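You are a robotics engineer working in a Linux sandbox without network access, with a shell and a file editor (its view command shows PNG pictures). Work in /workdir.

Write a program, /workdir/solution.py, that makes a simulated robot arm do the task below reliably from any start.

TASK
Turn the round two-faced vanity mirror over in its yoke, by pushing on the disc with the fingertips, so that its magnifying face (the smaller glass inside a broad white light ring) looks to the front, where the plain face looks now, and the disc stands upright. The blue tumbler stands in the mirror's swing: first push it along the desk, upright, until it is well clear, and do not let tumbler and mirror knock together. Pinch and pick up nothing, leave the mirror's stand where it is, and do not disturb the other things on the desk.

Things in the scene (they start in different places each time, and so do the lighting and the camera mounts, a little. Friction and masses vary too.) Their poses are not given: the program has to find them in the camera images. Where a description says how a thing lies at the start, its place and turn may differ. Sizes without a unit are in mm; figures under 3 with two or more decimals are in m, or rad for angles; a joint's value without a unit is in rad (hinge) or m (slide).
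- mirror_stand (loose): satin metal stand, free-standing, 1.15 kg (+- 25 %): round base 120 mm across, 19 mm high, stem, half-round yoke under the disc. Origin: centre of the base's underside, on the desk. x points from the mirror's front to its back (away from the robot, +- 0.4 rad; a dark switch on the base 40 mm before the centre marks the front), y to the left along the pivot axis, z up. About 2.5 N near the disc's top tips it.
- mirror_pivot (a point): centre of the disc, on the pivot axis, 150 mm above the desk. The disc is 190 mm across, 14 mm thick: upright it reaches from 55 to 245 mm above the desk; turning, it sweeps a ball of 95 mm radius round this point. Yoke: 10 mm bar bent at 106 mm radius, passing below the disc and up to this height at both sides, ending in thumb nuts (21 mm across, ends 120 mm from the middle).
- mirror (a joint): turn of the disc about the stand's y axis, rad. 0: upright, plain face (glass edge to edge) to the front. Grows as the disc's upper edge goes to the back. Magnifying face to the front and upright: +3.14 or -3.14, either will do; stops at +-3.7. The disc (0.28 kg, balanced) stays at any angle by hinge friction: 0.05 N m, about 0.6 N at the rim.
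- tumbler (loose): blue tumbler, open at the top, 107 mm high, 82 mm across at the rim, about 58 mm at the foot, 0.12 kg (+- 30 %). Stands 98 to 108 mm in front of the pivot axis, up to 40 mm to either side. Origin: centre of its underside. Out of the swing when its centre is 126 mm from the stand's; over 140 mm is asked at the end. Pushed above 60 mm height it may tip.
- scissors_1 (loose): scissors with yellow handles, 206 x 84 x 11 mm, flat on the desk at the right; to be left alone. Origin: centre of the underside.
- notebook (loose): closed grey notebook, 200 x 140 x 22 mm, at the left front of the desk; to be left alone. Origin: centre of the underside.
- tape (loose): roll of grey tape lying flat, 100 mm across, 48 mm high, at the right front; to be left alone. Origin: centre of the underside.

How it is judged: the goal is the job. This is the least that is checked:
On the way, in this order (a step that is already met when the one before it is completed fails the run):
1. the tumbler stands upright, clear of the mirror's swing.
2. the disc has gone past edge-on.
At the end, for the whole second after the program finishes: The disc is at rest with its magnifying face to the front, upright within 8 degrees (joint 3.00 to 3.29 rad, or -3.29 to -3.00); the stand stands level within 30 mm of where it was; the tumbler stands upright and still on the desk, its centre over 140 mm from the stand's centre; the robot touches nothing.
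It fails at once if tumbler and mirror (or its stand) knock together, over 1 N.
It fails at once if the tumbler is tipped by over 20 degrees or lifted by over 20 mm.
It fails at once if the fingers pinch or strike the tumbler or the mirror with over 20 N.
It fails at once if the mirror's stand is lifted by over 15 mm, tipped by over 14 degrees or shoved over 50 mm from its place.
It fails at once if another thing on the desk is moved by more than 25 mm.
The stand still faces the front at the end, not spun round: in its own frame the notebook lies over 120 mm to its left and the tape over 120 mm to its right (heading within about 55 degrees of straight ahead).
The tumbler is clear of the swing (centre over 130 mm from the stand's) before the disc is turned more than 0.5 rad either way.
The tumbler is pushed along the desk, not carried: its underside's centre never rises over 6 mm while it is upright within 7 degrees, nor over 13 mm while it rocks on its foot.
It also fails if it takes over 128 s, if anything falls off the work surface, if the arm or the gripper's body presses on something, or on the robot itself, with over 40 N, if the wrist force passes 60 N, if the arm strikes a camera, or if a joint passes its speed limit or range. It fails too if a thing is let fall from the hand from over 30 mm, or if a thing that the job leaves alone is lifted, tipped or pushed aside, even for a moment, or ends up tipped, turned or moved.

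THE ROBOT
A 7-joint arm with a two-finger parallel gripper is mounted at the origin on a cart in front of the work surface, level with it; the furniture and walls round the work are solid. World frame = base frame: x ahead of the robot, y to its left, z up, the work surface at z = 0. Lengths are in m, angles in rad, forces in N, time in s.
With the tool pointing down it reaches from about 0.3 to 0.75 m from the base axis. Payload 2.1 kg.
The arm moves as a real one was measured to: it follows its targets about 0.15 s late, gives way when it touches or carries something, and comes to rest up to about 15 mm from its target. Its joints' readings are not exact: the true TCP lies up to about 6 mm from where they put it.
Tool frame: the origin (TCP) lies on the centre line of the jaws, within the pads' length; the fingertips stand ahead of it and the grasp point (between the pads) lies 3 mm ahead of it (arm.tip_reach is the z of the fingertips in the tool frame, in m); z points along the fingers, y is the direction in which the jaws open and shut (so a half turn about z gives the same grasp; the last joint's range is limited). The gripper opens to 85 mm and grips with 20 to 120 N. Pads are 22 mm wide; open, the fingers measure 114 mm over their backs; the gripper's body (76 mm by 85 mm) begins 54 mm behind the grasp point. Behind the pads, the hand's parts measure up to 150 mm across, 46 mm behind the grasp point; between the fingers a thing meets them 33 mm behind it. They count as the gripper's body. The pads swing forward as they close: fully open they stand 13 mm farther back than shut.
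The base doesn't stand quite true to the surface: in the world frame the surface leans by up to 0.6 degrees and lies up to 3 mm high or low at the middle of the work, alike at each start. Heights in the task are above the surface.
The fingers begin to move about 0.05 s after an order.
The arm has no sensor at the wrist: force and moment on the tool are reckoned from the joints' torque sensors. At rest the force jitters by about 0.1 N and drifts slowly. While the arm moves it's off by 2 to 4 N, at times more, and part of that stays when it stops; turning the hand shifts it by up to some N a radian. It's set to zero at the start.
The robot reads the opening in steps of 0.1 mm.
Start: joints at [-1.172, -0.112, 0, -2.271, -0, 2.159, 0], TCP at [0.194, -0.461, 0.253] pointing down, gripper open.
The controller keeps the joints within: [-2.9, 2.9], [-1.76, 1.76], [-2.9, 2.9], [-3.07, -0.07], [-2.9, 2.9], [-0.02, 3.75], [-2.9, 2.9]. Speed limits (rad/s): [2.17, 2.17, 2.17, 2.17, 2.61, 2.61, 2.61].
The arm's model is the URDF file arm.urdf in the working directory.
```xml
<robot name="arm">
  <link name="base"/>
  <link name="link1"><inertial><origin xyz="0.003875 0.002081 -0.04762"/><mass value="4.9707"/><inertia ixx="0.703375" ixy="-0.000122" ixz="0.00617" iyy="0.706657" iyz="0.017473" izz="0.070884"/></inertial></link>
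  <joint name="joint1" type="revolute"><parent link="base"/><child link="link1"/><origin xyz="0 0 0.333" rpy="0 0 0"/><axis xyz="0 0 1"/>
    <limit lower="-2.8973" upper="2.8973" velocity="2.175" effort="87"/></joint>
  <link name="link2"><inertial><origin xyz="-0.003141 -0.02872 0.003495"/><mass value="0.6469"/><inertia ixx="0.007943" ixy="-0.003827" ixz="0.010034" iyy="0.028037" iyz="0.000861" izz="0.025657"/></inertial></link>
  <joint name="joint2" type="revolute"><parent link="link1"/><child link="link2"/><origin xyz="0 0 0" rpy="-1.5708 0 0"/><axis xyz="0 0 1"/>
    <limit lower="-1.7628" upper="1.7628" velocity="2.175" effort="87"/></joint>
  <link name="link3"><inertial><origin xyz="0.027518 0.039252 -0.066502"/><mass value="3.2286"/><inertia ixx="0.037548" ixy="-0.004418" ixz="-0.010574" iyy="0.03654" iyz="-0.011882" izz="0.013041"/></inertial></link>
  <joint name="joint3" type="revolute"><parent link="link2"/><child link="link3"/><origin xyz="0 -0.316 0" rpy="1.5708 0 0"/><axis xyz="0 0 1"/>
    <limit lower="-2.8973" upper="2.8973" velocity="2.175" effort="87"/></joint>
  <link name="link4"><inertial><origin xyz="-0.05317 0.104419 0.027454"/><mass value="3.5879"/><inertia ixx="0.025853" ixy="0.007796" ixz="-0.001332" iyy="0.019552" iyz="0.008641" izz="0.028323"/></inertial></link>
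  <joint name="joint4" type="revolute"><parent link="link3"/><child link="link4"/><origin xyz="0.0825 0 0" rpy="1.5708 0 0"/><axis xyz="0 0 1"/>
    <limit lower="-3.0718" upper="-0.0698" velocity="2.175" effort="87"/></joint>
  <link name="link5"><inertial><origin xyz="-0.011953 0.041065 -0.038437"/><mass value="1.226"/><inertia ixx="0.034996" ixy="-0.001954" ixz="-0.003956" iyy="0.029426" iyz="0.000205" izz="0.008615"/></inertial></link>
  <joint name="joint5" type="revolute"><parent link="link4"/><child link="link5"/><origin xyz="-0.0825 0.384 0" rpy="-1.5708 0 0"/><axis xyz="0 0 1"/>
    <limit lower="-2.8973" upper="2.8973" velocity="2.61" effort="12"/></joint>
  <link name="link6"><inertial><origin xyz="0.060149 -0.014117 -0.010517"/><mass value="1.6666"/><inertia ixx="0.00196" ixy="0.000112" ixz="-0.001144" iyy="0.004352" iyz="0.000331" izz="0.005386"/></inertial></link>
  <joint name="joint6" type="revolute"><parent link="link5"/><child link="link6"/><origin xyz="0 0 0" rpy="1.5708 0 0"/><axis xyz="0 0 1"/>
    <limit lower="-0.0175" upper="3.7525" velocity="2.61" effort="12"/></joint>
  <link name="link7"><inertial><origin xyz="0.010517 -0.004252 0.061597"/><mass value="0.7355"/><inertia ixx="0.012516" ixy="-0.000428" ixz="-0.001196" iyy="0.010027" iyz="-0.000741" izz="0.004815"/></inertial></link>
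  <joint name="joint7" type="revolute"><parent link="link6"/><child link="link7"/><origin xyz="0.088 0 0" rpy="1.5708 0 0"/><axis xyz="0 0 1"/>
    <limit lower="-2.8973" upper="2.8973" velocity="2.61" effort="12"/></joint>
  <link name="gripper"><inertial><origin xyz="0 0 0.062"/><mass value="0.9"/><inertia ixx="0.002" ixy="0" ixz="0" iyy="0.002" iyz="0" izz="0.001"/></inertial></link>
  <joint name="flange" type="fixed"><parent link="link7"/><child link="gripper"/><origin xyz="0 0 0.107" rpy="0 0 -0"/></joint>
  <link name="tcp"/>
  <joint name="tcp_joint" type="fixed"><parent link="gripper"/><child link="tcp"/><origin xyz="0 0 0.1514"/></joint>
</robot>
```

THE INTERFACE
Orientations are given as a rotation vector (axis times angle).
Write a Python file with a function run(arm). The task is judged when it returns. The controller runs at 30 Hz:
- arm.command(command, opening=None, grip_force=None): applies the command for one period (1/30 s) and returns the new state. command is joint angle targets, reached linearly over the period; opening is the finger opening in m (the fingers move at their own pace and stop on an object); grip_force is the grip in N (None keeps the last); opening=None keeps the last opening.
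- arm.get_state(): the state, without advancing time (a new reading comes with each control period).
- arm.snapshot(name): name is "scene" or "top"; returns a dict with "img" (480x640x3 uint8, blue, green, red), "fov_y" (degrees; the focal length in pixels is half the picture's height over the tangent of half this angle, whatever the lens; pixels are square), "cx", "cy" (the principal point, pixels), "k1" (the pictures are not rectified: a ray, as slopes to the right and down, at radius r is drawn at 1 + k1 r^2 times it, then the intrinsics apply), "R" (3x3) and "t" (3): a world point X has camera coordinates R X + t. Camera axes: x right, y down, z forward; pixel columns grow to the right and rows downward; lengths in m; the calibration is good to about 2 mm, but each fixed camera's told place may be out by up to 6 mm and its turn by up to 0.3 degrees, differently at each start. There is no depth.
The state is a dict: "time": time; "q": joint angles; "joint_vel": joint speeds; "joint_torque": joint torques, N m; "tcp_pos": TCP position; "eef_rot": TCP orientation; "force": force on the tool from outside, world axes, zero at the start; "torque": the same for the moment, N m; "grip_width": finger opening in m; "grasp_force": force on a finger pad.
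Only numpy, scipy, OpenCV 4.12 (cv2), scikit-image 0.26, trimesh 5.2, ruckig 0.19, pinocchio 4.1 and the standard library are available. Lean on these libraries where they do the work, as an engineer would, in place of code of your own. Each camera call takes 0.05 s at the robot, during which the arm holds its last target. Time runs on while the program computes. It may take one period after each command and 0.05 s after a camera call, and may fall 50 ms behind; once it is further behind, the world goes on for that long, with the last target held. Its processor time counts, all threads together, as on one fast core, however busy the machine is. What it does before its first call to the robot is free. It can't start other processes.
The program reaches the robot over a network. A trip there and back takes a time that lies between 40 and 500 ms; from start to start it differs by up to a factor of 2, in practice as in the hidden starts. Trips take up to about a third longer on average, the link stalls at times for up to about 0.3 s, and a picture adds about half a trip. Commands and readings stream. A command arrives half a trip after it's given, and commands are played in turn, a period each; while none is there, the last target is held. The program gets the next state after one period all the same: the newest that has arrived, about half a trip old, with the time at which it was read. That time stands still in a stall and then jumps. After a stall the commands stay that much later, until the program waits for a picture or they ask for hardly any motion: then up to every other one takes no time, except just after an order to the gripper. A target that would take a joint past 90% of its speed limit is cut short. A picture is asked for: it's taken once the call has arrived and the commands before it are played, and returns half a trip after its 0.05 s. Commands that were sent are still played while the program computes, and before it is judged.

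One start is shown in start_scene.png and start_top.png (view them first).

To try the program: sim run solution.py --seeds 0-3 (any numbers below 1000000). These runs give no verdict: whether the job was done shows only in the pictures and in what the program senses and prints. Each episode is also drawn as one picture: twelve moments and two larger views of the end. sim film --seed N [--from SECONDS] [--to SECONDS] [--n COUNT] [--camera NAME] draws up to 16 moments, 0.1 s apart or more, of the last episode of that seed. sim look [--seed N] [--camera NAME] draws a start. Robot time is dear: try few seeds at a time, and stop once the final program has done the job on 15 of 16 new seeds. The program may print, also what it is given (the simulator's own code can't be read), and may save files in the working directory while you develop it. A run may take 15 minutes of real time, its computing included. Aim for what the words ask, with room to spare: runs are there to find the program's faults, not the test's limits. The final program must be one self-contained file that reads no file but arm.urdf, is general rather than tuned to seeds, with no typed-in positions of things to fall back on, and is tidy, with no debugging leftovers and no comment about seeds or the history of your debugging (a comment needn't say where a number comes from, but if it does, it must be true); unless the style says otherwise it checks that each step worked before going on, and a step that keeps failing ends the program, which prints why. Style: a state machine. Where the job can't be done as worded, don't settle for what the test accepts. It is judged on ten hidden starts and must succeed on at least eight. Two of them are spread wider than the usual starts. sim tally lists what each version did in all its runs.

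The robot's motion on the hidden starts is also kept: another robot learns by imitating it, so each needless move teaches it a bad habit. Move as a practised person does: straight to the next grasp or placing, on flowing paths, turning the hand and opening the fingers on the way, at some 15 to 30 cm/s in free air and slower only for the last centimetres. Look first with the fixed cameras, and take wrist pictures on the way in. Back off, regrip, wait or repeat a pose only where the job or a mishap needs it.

View /workdir/start_scene.png

View /workdir/start_top.png

```bash
cd /workdir; ls -la; sim --help; sim run --help; sim look --help; sim film --help; nproc; python -V
```

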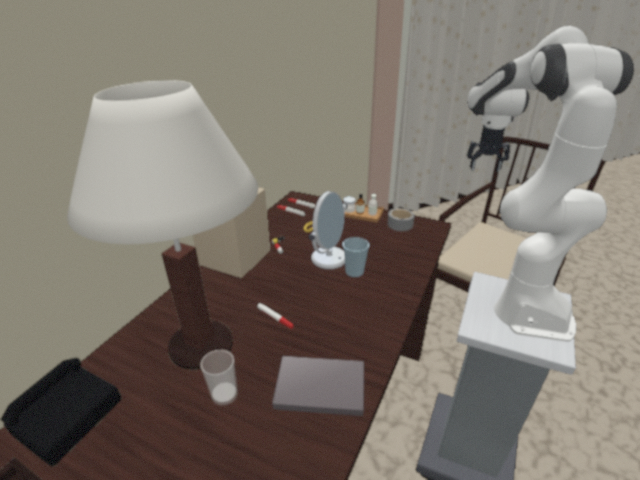

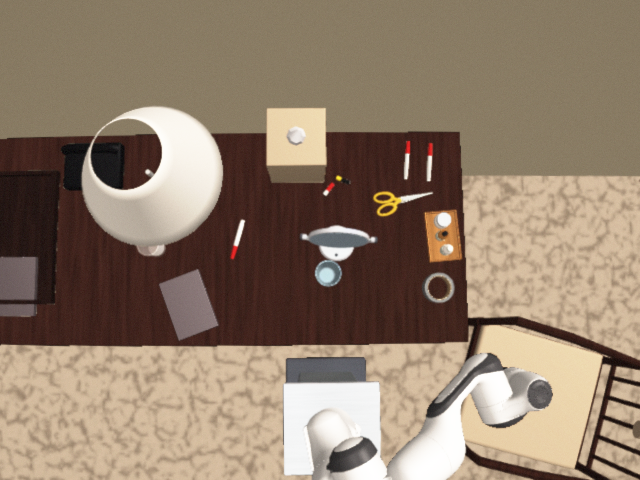

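```text
total 896
drwxr-xr-x  3 agent agent   4096 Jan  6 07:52 .
drwxr-xr-x 23 root  root    4096 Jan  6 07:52 ..
-rw-r--r--  1 agent agent   3563 Jan  1  1970 arm.urdf
drwxr-xr-x  2 agent agent   4096 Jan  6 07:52 pics
-rw-r--r--  1 agent agent 432638 Jan  1  1970 start_scene.png
-rw-r--r--  1 agent agent 465727 Jan  1  1970 start_top.png
usage: sim [-h] {run,look,film,tally} ...

positional arguments:
  {run,look,film,tally}

options:
  -h, --help            show this help message and exit
usage: sim run [-h] [--seeds SEEDS] [--film] program

positional arguments:
  program

options:
  -h, --help     show this help message and exit
  --seeds SEEDS
  --film
usage: sim look [-h] [--seed SEED] [--camera CAMERA]

options:
  -h, --help       show this help message and exit
  --seed SEED
  --camera CAMERA
usage: sim film [-h] [--seed SEED] [--from START] [--to STOP] [--n N]
                [--camera CAMERA]

options:
  -h, --help       show this help message and exit
  --seed SEED
  --from START
  --to STOP
  --n N
  --camera CAMERA
4
Python 3.13.15
```

```bash
cd /workdir; ls pics; sim look --seed 1; sim look --seed 1 --camera top; sim tally; mkdir -p data
cat > grab.py <<'E'
import numpy as np, pickle, time, os
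def run(arm):
    s=arm.get_state(); print(s, arm.tip_reach, [a for a in dir(arm) if a[0]!='_'])
    d={n:arm.snapshot(n) for n in('top','scene')}
    print(arm.get_state()['time'])
    for n in d: print(n,{k:v for k,v in d[n].items() if k!='img'})
    i=len(os.listdir('/workdir/data'))
    pickle.dump(d,open('/workdir/data/s_%d.pkl'%int(d['top']['img'].astype(int).sum()),'wb'))
    print(int(d['top']['img'].astype(int).sum()))
E
sim run grab.py --seeds 0-1; ls data pics
```

```text
picture: /workdir/pics/look_1.png
picture: /workdir/pics/look_2.png
no runs yet
seed 0: ran (2.43 s)
  peaks (forces smoothed over 0.04 s; joint_speed as a share of its limit): {'wrist_N': 0.06, 'joint_speed': 0.0}
  printed:
    {'time': 0.0, 'q': array([-1.17200153e+00, -1.07890358e-01,  2.78570427e-06, -2.27014427e+00,
           -9.23477992e-08,  2.15925775e+00,  2.87578447e-06]), 'joint_vel': array([-0.00263693, -0.00112981, -0.00262307, -0.00037635,  0.0008224 ,
            0.00447423,  0.0004652 ]), 'joint_torque': array([-8.70756936e-02, -2.68899842e+01, -9.90036783e-02,  2.28919801e+01,
            5.74755352e-01,  2.56130514e+00,  2.89013863e-03]), 'tcp_pos': array([ 0.19415042, -0.46075287,  0.25176194]), 'eef_rot': array([-2.61606399,  1.73648838,  0.00391941]), 'force': array([0., 0., 0.]), 'torque': array([-0.00189183, -0.0012237 , -0.00284561]), 'grasp_force': 0.0, 'grip_width': 0.085376} 0.022 ['IKError', 'command', 'get_state', 'snapshot', 'tip_reach']
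    0.95
    top {'fov_y': 46.549184480968705, 'cx': 316.9859783018206, 'cy': 236.11394168728867, 'k1': -0.11198853329176162, 'R': array([[ 0.00265892, -0.99999496, -0.00173778],
           [-0.99398492, -0.00245267, -0.10948957],
           [ 0.10948475,  0.00201845, -0.99398643]]), 't': array([0.06607173, 0.62904122, 1.78303792])}
    scene {'fov_y': 61.3193911010314, 'cx': 315.4603479280914, 'cy': 245.131516680999, 'k1': -0.09246949443582007, 'R': array([[-0.9185826 , -0.39462166, -0.02190299],
           [-0.19101428,  0.49178526, -0.84950621],
           [ 0.34600512, -0.77615784, -0.52712376]]), 't': array([0.55581006, 0.18283798, 1.12993726])}
    128305121
seed 1: ran (2.39 s)
  peaks (forces smoothed over 0.04 s; joint_speed as a share of its limit): {'wrist_N': 0.06, 'joint_speed': 0.0}
  printed:
    {'time': 0.0, 'q': array([-1.17199973e+00, -1.07888702e-01,  2.65016292e-07, -2.27014607e+00,
            4.18242381e-07,  2.15926253e+00, -6.96826801e-07]), 'joint_vel': array([-0.0022624 , -0.00017863,  0.00226343,  0.00183937,  0.0011439 ,
            0.00253011,  0.00119897]), 'joint_torque': array([-7.76082391e-02, -2.68195374e+01, -6.51373079e-02,  2.29758392e+01,
            6.37508514e-01,  2.58836167e+00,  1.78713038e-03]), 'tcp_pos': array([ 0.19415034, -0.46075331,  0.25176072]), 'eef_rot': array([-2.61606637,  1.73648508,  0.00391706]), 'force': array([0., 0., 0.]), 'torque': array([ 0.00280807, -0.00642474,  0.00190083]), 'grasp_force': 0.0, 'grip_width': 0.085376} 0.022 ['IKError', 'command', 'get_state', 'snapshot', 'tip_reach']
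    0.9333
    top {'fov_y': 46.549184480968705, 'cx': 316.9859783018206, 'cy': 236.11394168728867, 'k1': -0.11198853329176162, 'R': array([[-1.92444112e-02, -9.99814420e-01, -8.81614734e-04],
           [-9.95672424e-01,  1.92448555e-02, -9.09178764e-02],
           [ 9.09179705e-02, -8.71861519e-04, -9.95858003e-01]]), 't': array([0.06321674, 0.5937504 , 1.79016238])}
    scene {'fov_y': 61.3193911010314, 'cx': 315.4603479280914, 'cy': 245.131516680999, 'k1': -0.09246949443582007, 'R': array([[-0.90168172, -0.43237099, -0.00504001],
           [-0.22592293,  0.48102201, -0.84709897],
           [ 0.36868538, -0.762675  , -0.53141127]]), 't': array([0.60086402, 0.19434381, 1.12563148])}
    122349643
2 run
data:
s_122349643.pkl
s_128305121.pkl

pics:
look_1.png
look_2.png
```

```bash
cd /workdir; sim run grab.py --seeds 2-9 | grep -E '^seed|^    [0-9]+$'; ls -tr data; python - <<'E'
import pickle,glob,cv2,numpy as np,os
fs=sorted(glob.glob('data/*.pkl'),key=os.path.getmtime)
T=[];S=[]
for f in fs:
    d=pickle.load(open(f,'rb'))
    T.append(cv2.resize(d['top']['img'][150:330,240:420],None,fx=2.2,fy=2.2,interpolation=cv2.INTER_CUBIC))
    S.append(cv2.resize(d['scene']['img'][150:330,240:420],None,fx=2.2,fy=2.2,interpolation=cv2.INTER_CUBIC))
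cv2.imwrite('t.png',np.vstack([np.hstack(T[:5]),np.hstack(T[5:])]))
cv2.imwrite('s.png',np.vstack([np.hstack(S[:5]),np.hstack(S[5:])]))
E
```

View /workdir/t.png

View /workdir/s.png

```text
seed 2: ran (2.02 s)
    119170086
seed 3: ran (1.99 s)
    126547904
seed 4: ran (2.11 s)
    120401337
seed 5: ran (2.13 s)
    119779359
seed 6: ran (2.23 s)
    125259273
seed 7: ran (2.01 s)
    120906733
seed 8: ran (2.33 s)
    116774099
seed 9: ran (2.04 s)
    121884531
s_122349643.pkl
s_128305121.pkl
s_126547904.pkl
s_119779359.pkl
s_120401337.pkl
s_119170086.pkl
s_125259273.pkl
s_121884531.pkl
s_120906733.pkl
s_116774099.pkl
```

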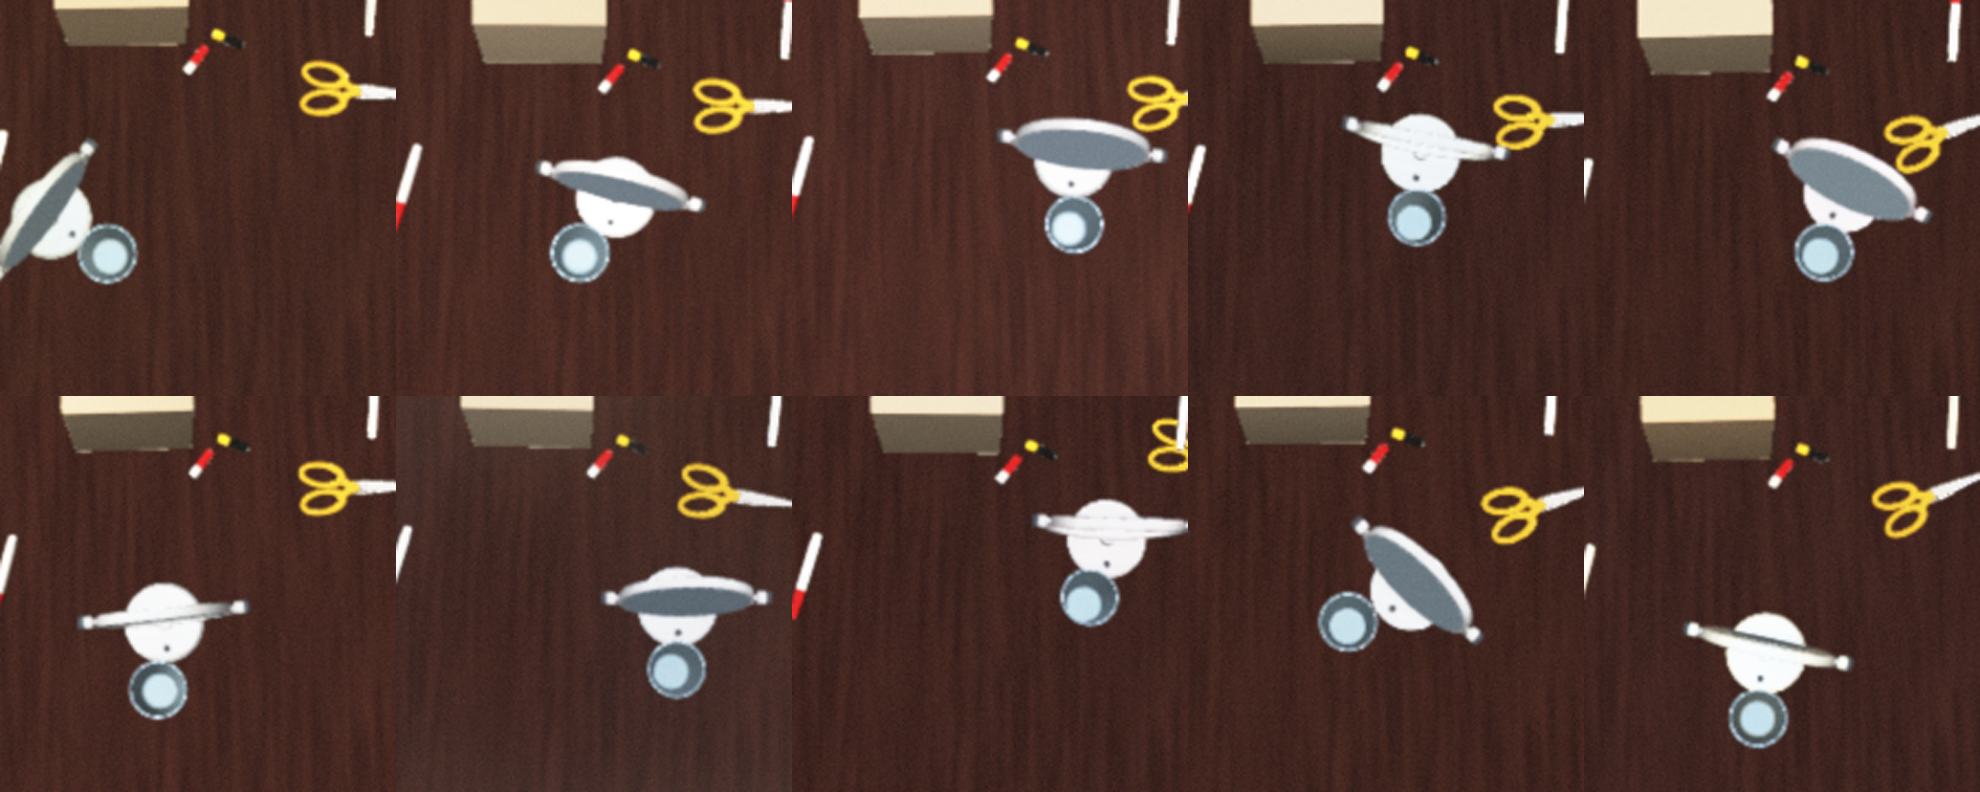

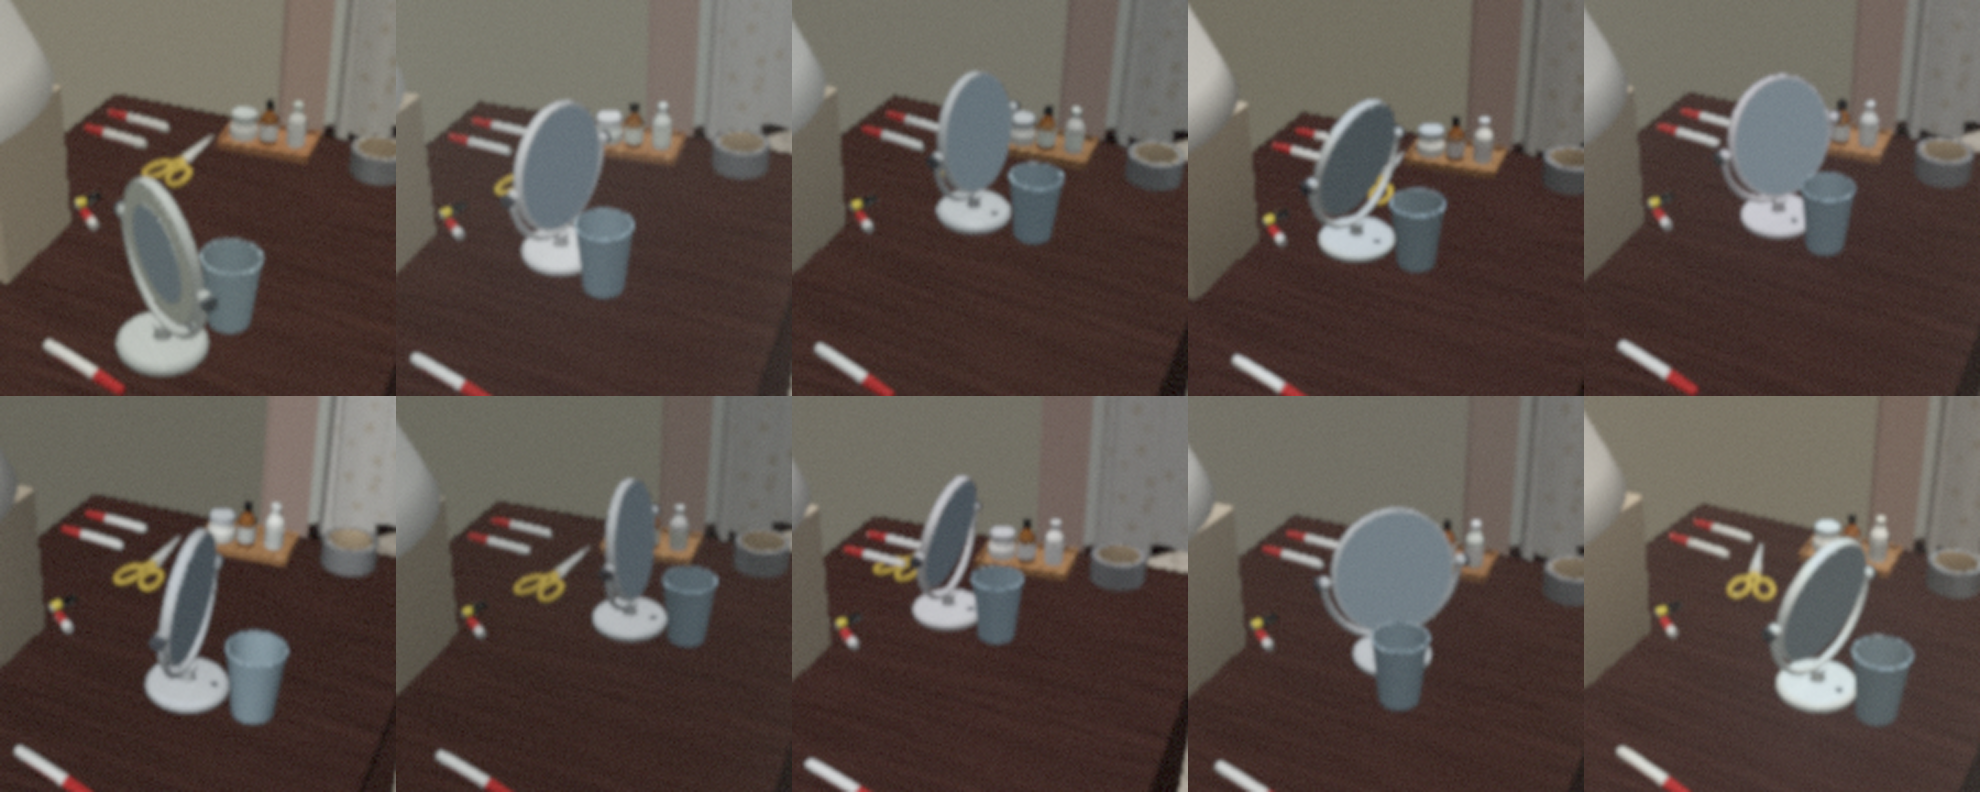

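```bash
cd /workdir; python - <<'E'
import pickle,glob,cv2,numpy as np,os
m={0:128305121,1:122349643,2:119170086,3:126547904,4:120401337,5:119779359,6:125259273,7:120906733,8:116774099,9:121884531}
for k,v in m.items(): os.rename(f'data/s_{v}.pkl',f'data/start{k}.pkl')
T=[pickle.load(open(f'data/start{k}.pkl','rb'))['top']['img'][80:400] for k in (1,7,9,8,4,0)]
cv2.imwrite('t.png',np.vstack([np.hstack(T[:3]),np.hstack(T[3:])]))
d=pickle.load(open('data/start1.pkl','rb'))
e=pickle.load(open('data/start0.pkl','rb'))
f=lambda i:cv2.resize(i,None,fx=7,fy=7,interpolation=cv2.INTER_CUBIC)
cv2.imwrite('s.png',np.vstack([np.hstack([f(d['top']['img'][200:300,220:330]),f(d['scene']['img'][222:322,270:380])]),np.hstack([f(e['top']['img'][200:300,290:400]),f(e['scene']['img'][190:290,270:380])])]))
E
```

View /workdir/t.png

View /workdir/s.png

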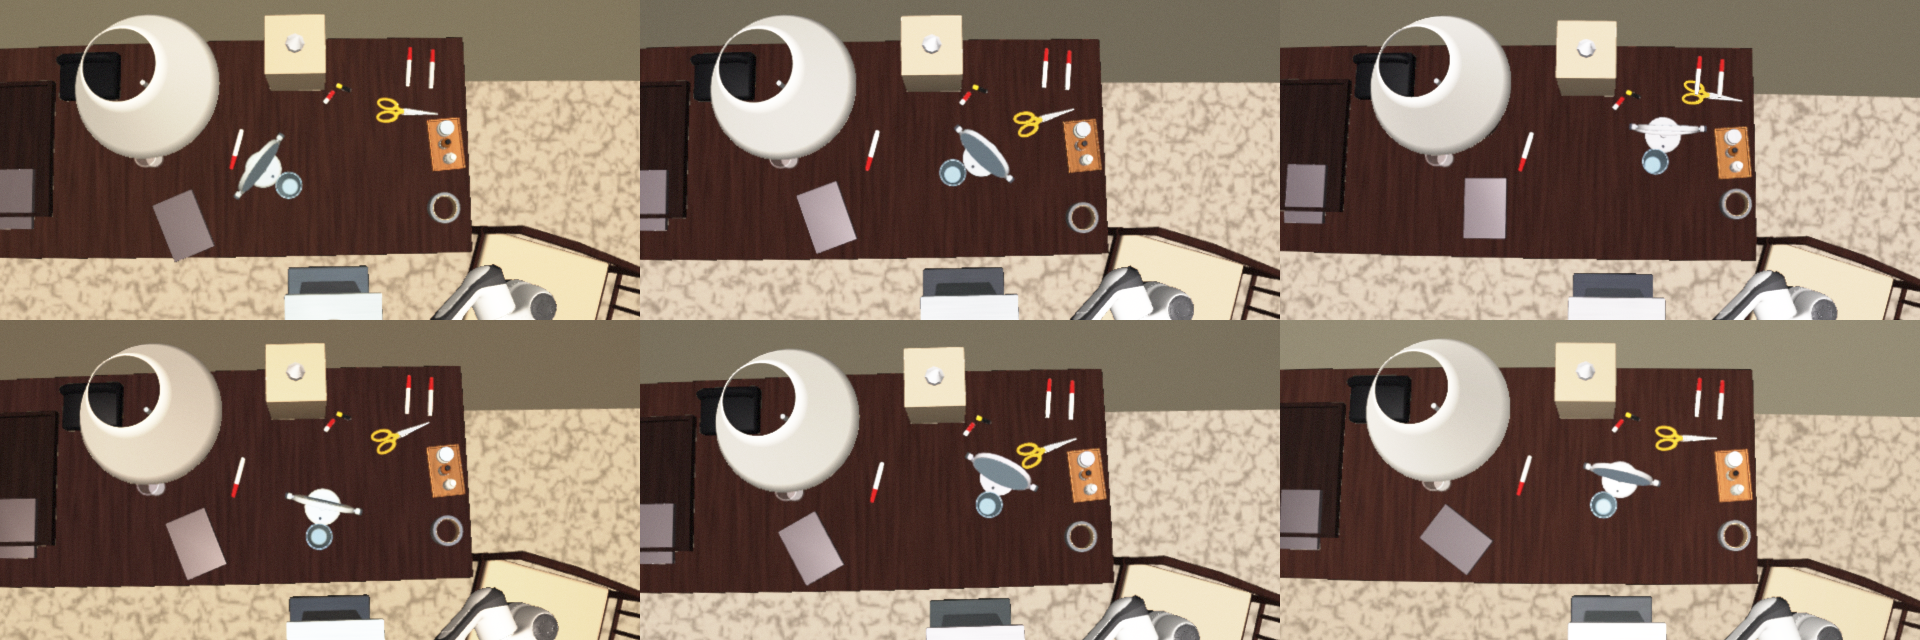

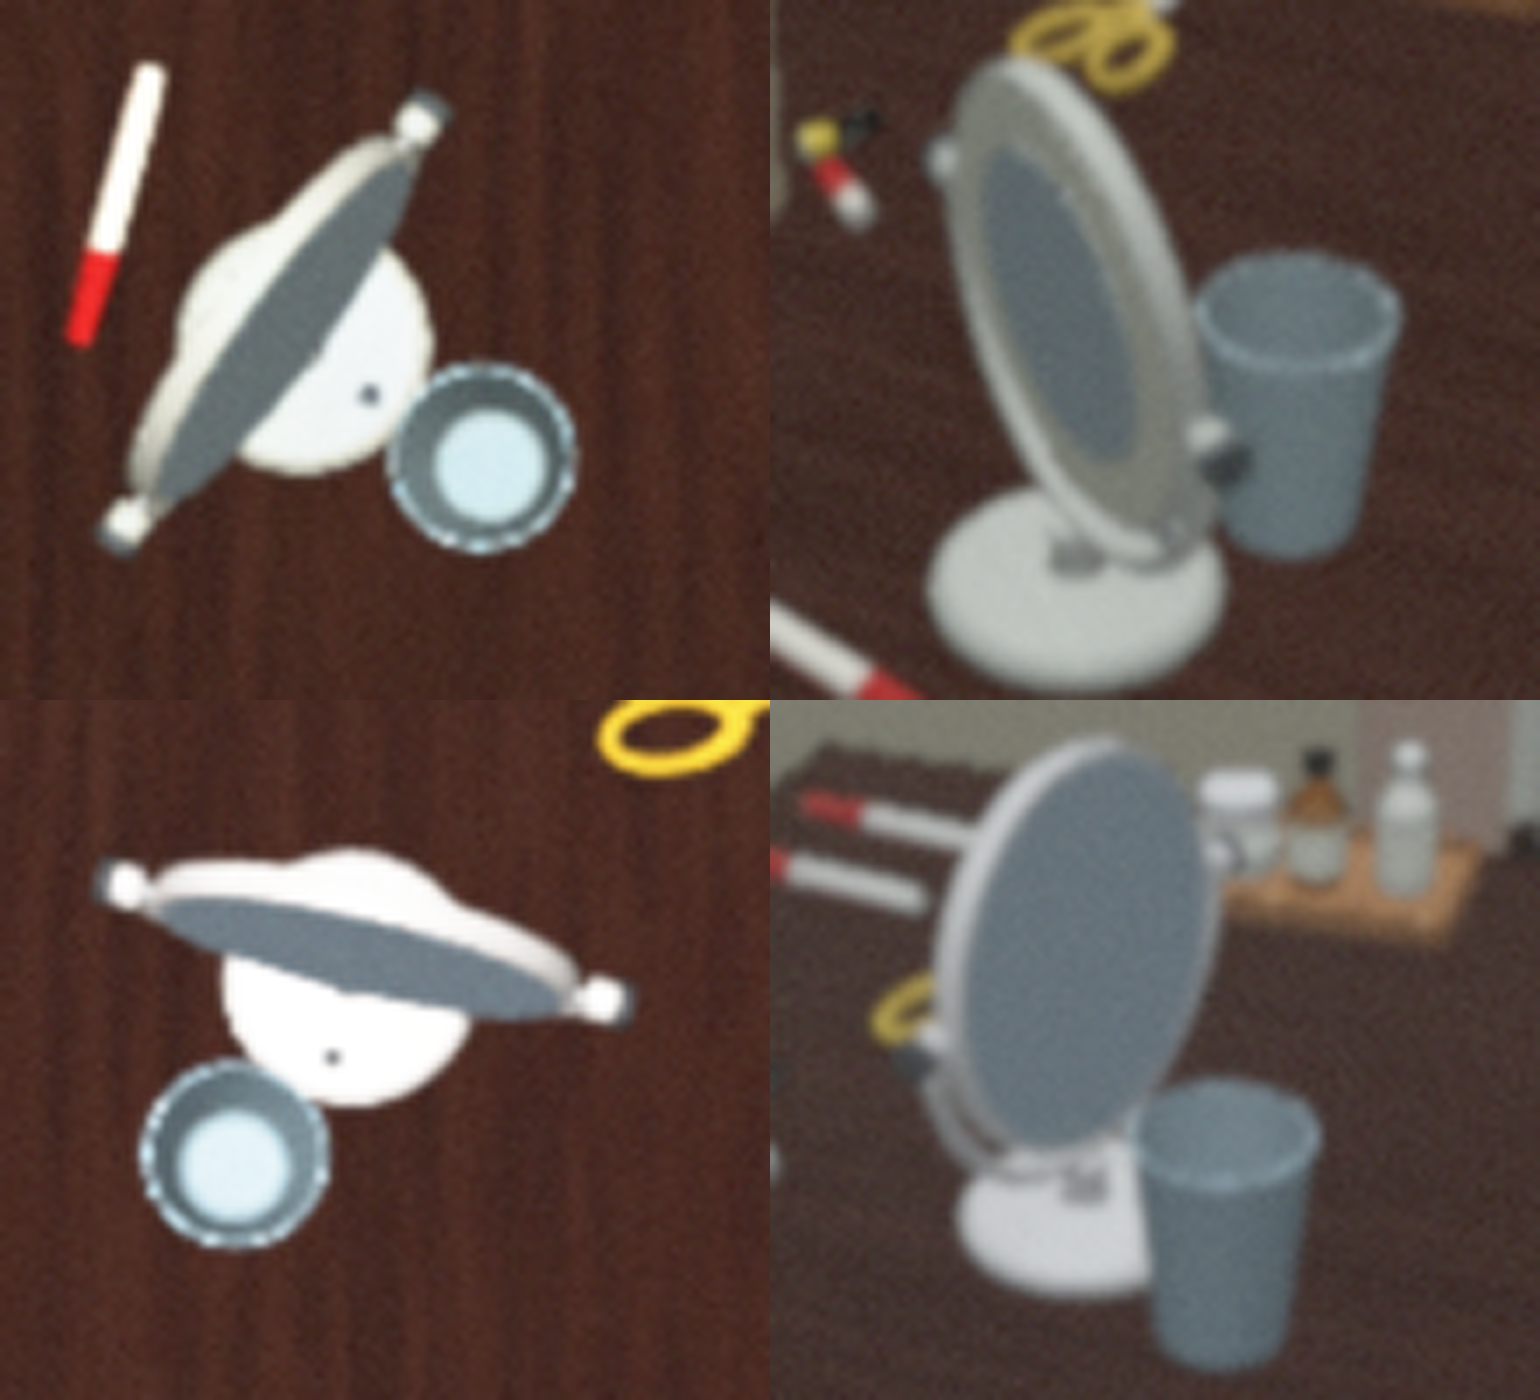

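```bash
cd /workdir; cat > vis.py <<'E'
import numpy as np, cv2
from scipy.ndimage import map_coordinates
from scipy.optimize import least_squares

UP = np.array([0.0, 0.0, 1.0])
PIVOT_Z, DISC_R, DISC_HALF = 0.150, 0.095, 0.007
BASE_R, BASE_H = 0.060, 0.019
NUT_R, NUT_END = 0.0105, 0.120
CUP_H, CUP_RIM_R, CUP_FOOT_R = 0.107, 0.041, 0.029


def unit(v):
    return v / np.linalg.norm(v, axis=-1, keepdims=True)


class Mirror:
    """Pose of the stand (x, y, heading) and the turn of its disc."""

    def __init__(self, x, y, heading, turn):
        self.params = np.array([x, y, heading, turn])
        self.turn = turn
        self.origin = np.array([x, y, 0.0])
        self.pivot = self.origin + PIVOT_Z * UP
        self.back = np.array([np.cos(heading), np.sin(heading), 0.0])
        self.left = np.cross(UP, self.back)
        self.spoke = np.sin(turn) * self.back + np.cos(turn) * UP   # to the edge that starts on top
        self.normal = np.cross(self.left, self.spoke)               # out of the magnifying face


class View:
    """One picture with its camera model. `shift` (pixels) takes up the error of the told mount."""

    def __init__(self, shot):
        self.img = shot["img"].astype(np.float32)
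        self.R, self.t, self.k1 = np.asarray(shot["R"]), np.asarray(shot["t"]), shot["k1"]
        self.centre = np.array([shot["cx"], shot["cy"]])
        self.focal = self.img.shape[0] / 2 / np.tan(np.radians(shot["fov_y"]) / 2)
        self.eye = -self.R.T @ self.t
        self.shift = np.zeros(2)
        self.tone = cv2.GaussianBlur(np.sqrt(self.img), (0, 0), 0.6)

    def project(self, points):
        cam = points @ self.R.T + self.t
        slope = cam[..., :2] / cam[..., 2:]
        bend = 1 + self.k1 * (slope ** 2).sum(-1, keepdims=True)
        return self.focal * slope * bend + self.centre + self.shift

    @staticmethod
    def sample(image, pixels):
        flat = pixels.reshape(-1, 2).astype(np.float32)
        ...
E
python - <<'E'
import cv2,pickle,numpy as np
print(cv2.imread('/workdir/pics/look_1.png').shape)
for k in range(10):
    d=pickle.load(open(f'/workdir/data/start{k}.pkl','rb'))
    print([(-v['R'].T@v['t']).round(3) for v in d.values()], d['top']['img'][300:330,380:410].reshape(-1,3).mean(0).round(),d['top']['img'][300:330,380:410].reshape(-1,3).std(0).round(1))
d=pickle.load(open(f'/workdir/data/start0.pkl','rb'))['top']['img']
print(d[265,286:342:2]); print(d[218:262:2,340])
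E
sim look --seed 1 --camera foo
```

```text
(480, 640, 3)
[array([0.43 , 0.064, 1.841]), array([0.155, 1.006, 0.763])] [35. 42. 73.] [3.  3.3 5.3]
[array([0.43 , 0.053, 1.837]), array([0.171, 1.025, 0.766])] [32. 40. 68.] [3.  3.4 4.6]
[array([0.416, 0.046, 1.866]), array([0.15 , 1.006, 0.772])] [32. 39. 68.] [3.  3.4 4.8]
[array([0.431, 0.045, 1.861]), array([0.159, 1.018, 0.776])] [38. 44. 77.] [3.2 3.7 5.7]
[array([0.432, 0.053, 1.833]), array([0.165, 1.029, 0.787])] [30. 36. 63.] [3.2 3.5 4.9]
[array([0.405, 0.052, 1.865]), array([0.16 , 1.034, 0.766])] [30. 36. 61.] [3.1 3.3 4.7]
[array([0.413, 0.034, 1.862]), array([0.172, 1.035, 0.789])] [40. 46. 70.] [2.9 3.2 4. ]
[array([0.43 , 0.064, 1.832]), array([0.141, 1.013, 0.761])] [30. 36. 63.] [3.1 3.4 4.7]
[array([0.405, 0.059, 1.856]), array([0.139, 1.023, 0.784])] [31. 36. 62.] [3.1 3.4 4.9]
[array([0.402, 0.047, 1.863]), array([0.152, 1.038, 0.763])] [30. 35. 62.] [3.1 3.3 4.8]
[[ 39  45  79]
 [ 34  42  74]
 [ 39  45  77]
 [ 37  43  74]
 [ 33  40  72]
 [ 32  40  67]
 [ 31  38  66]
 [ 31  38  74]
 [ 33  42  74]
 [ 39  48  82]
 [ 32  37  69]
 [ 39  47  80]
 [207 197 180]
 [125 118 101]
 [111 106  92]
 [218 210 185]
 [247 243 229]
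 [247 243 229]
 [248 244 230]
 [248 245 230]
 [248 244 229]
 [249 246 232]
 [228 220 192]
 [158 150 128]
 [156 146 128]
 [156 148 139]
 [ 34  40  70]
 [ 40  46  74]]
[[ 37  45  78]
 [ 56  61  88]
 [234 236 239]
 [254 254 254]
 [253 253 254]
 [254 254 254]
 [230 231 232]
 [135 127 112]
 [137 123 112]
 [137 129 114]
 [137 128 115]
 [140 129 118]
 [229 228 230]
 [255 255 255]
 [255 255 255]
 [255 255 255]
 [255 255 255]
 [255 255 255]
 [255 255 255]
 [246 247 249]
 [ 74  79  99]
 [ 35  42  71]]
refused: cameras: scene, top
```

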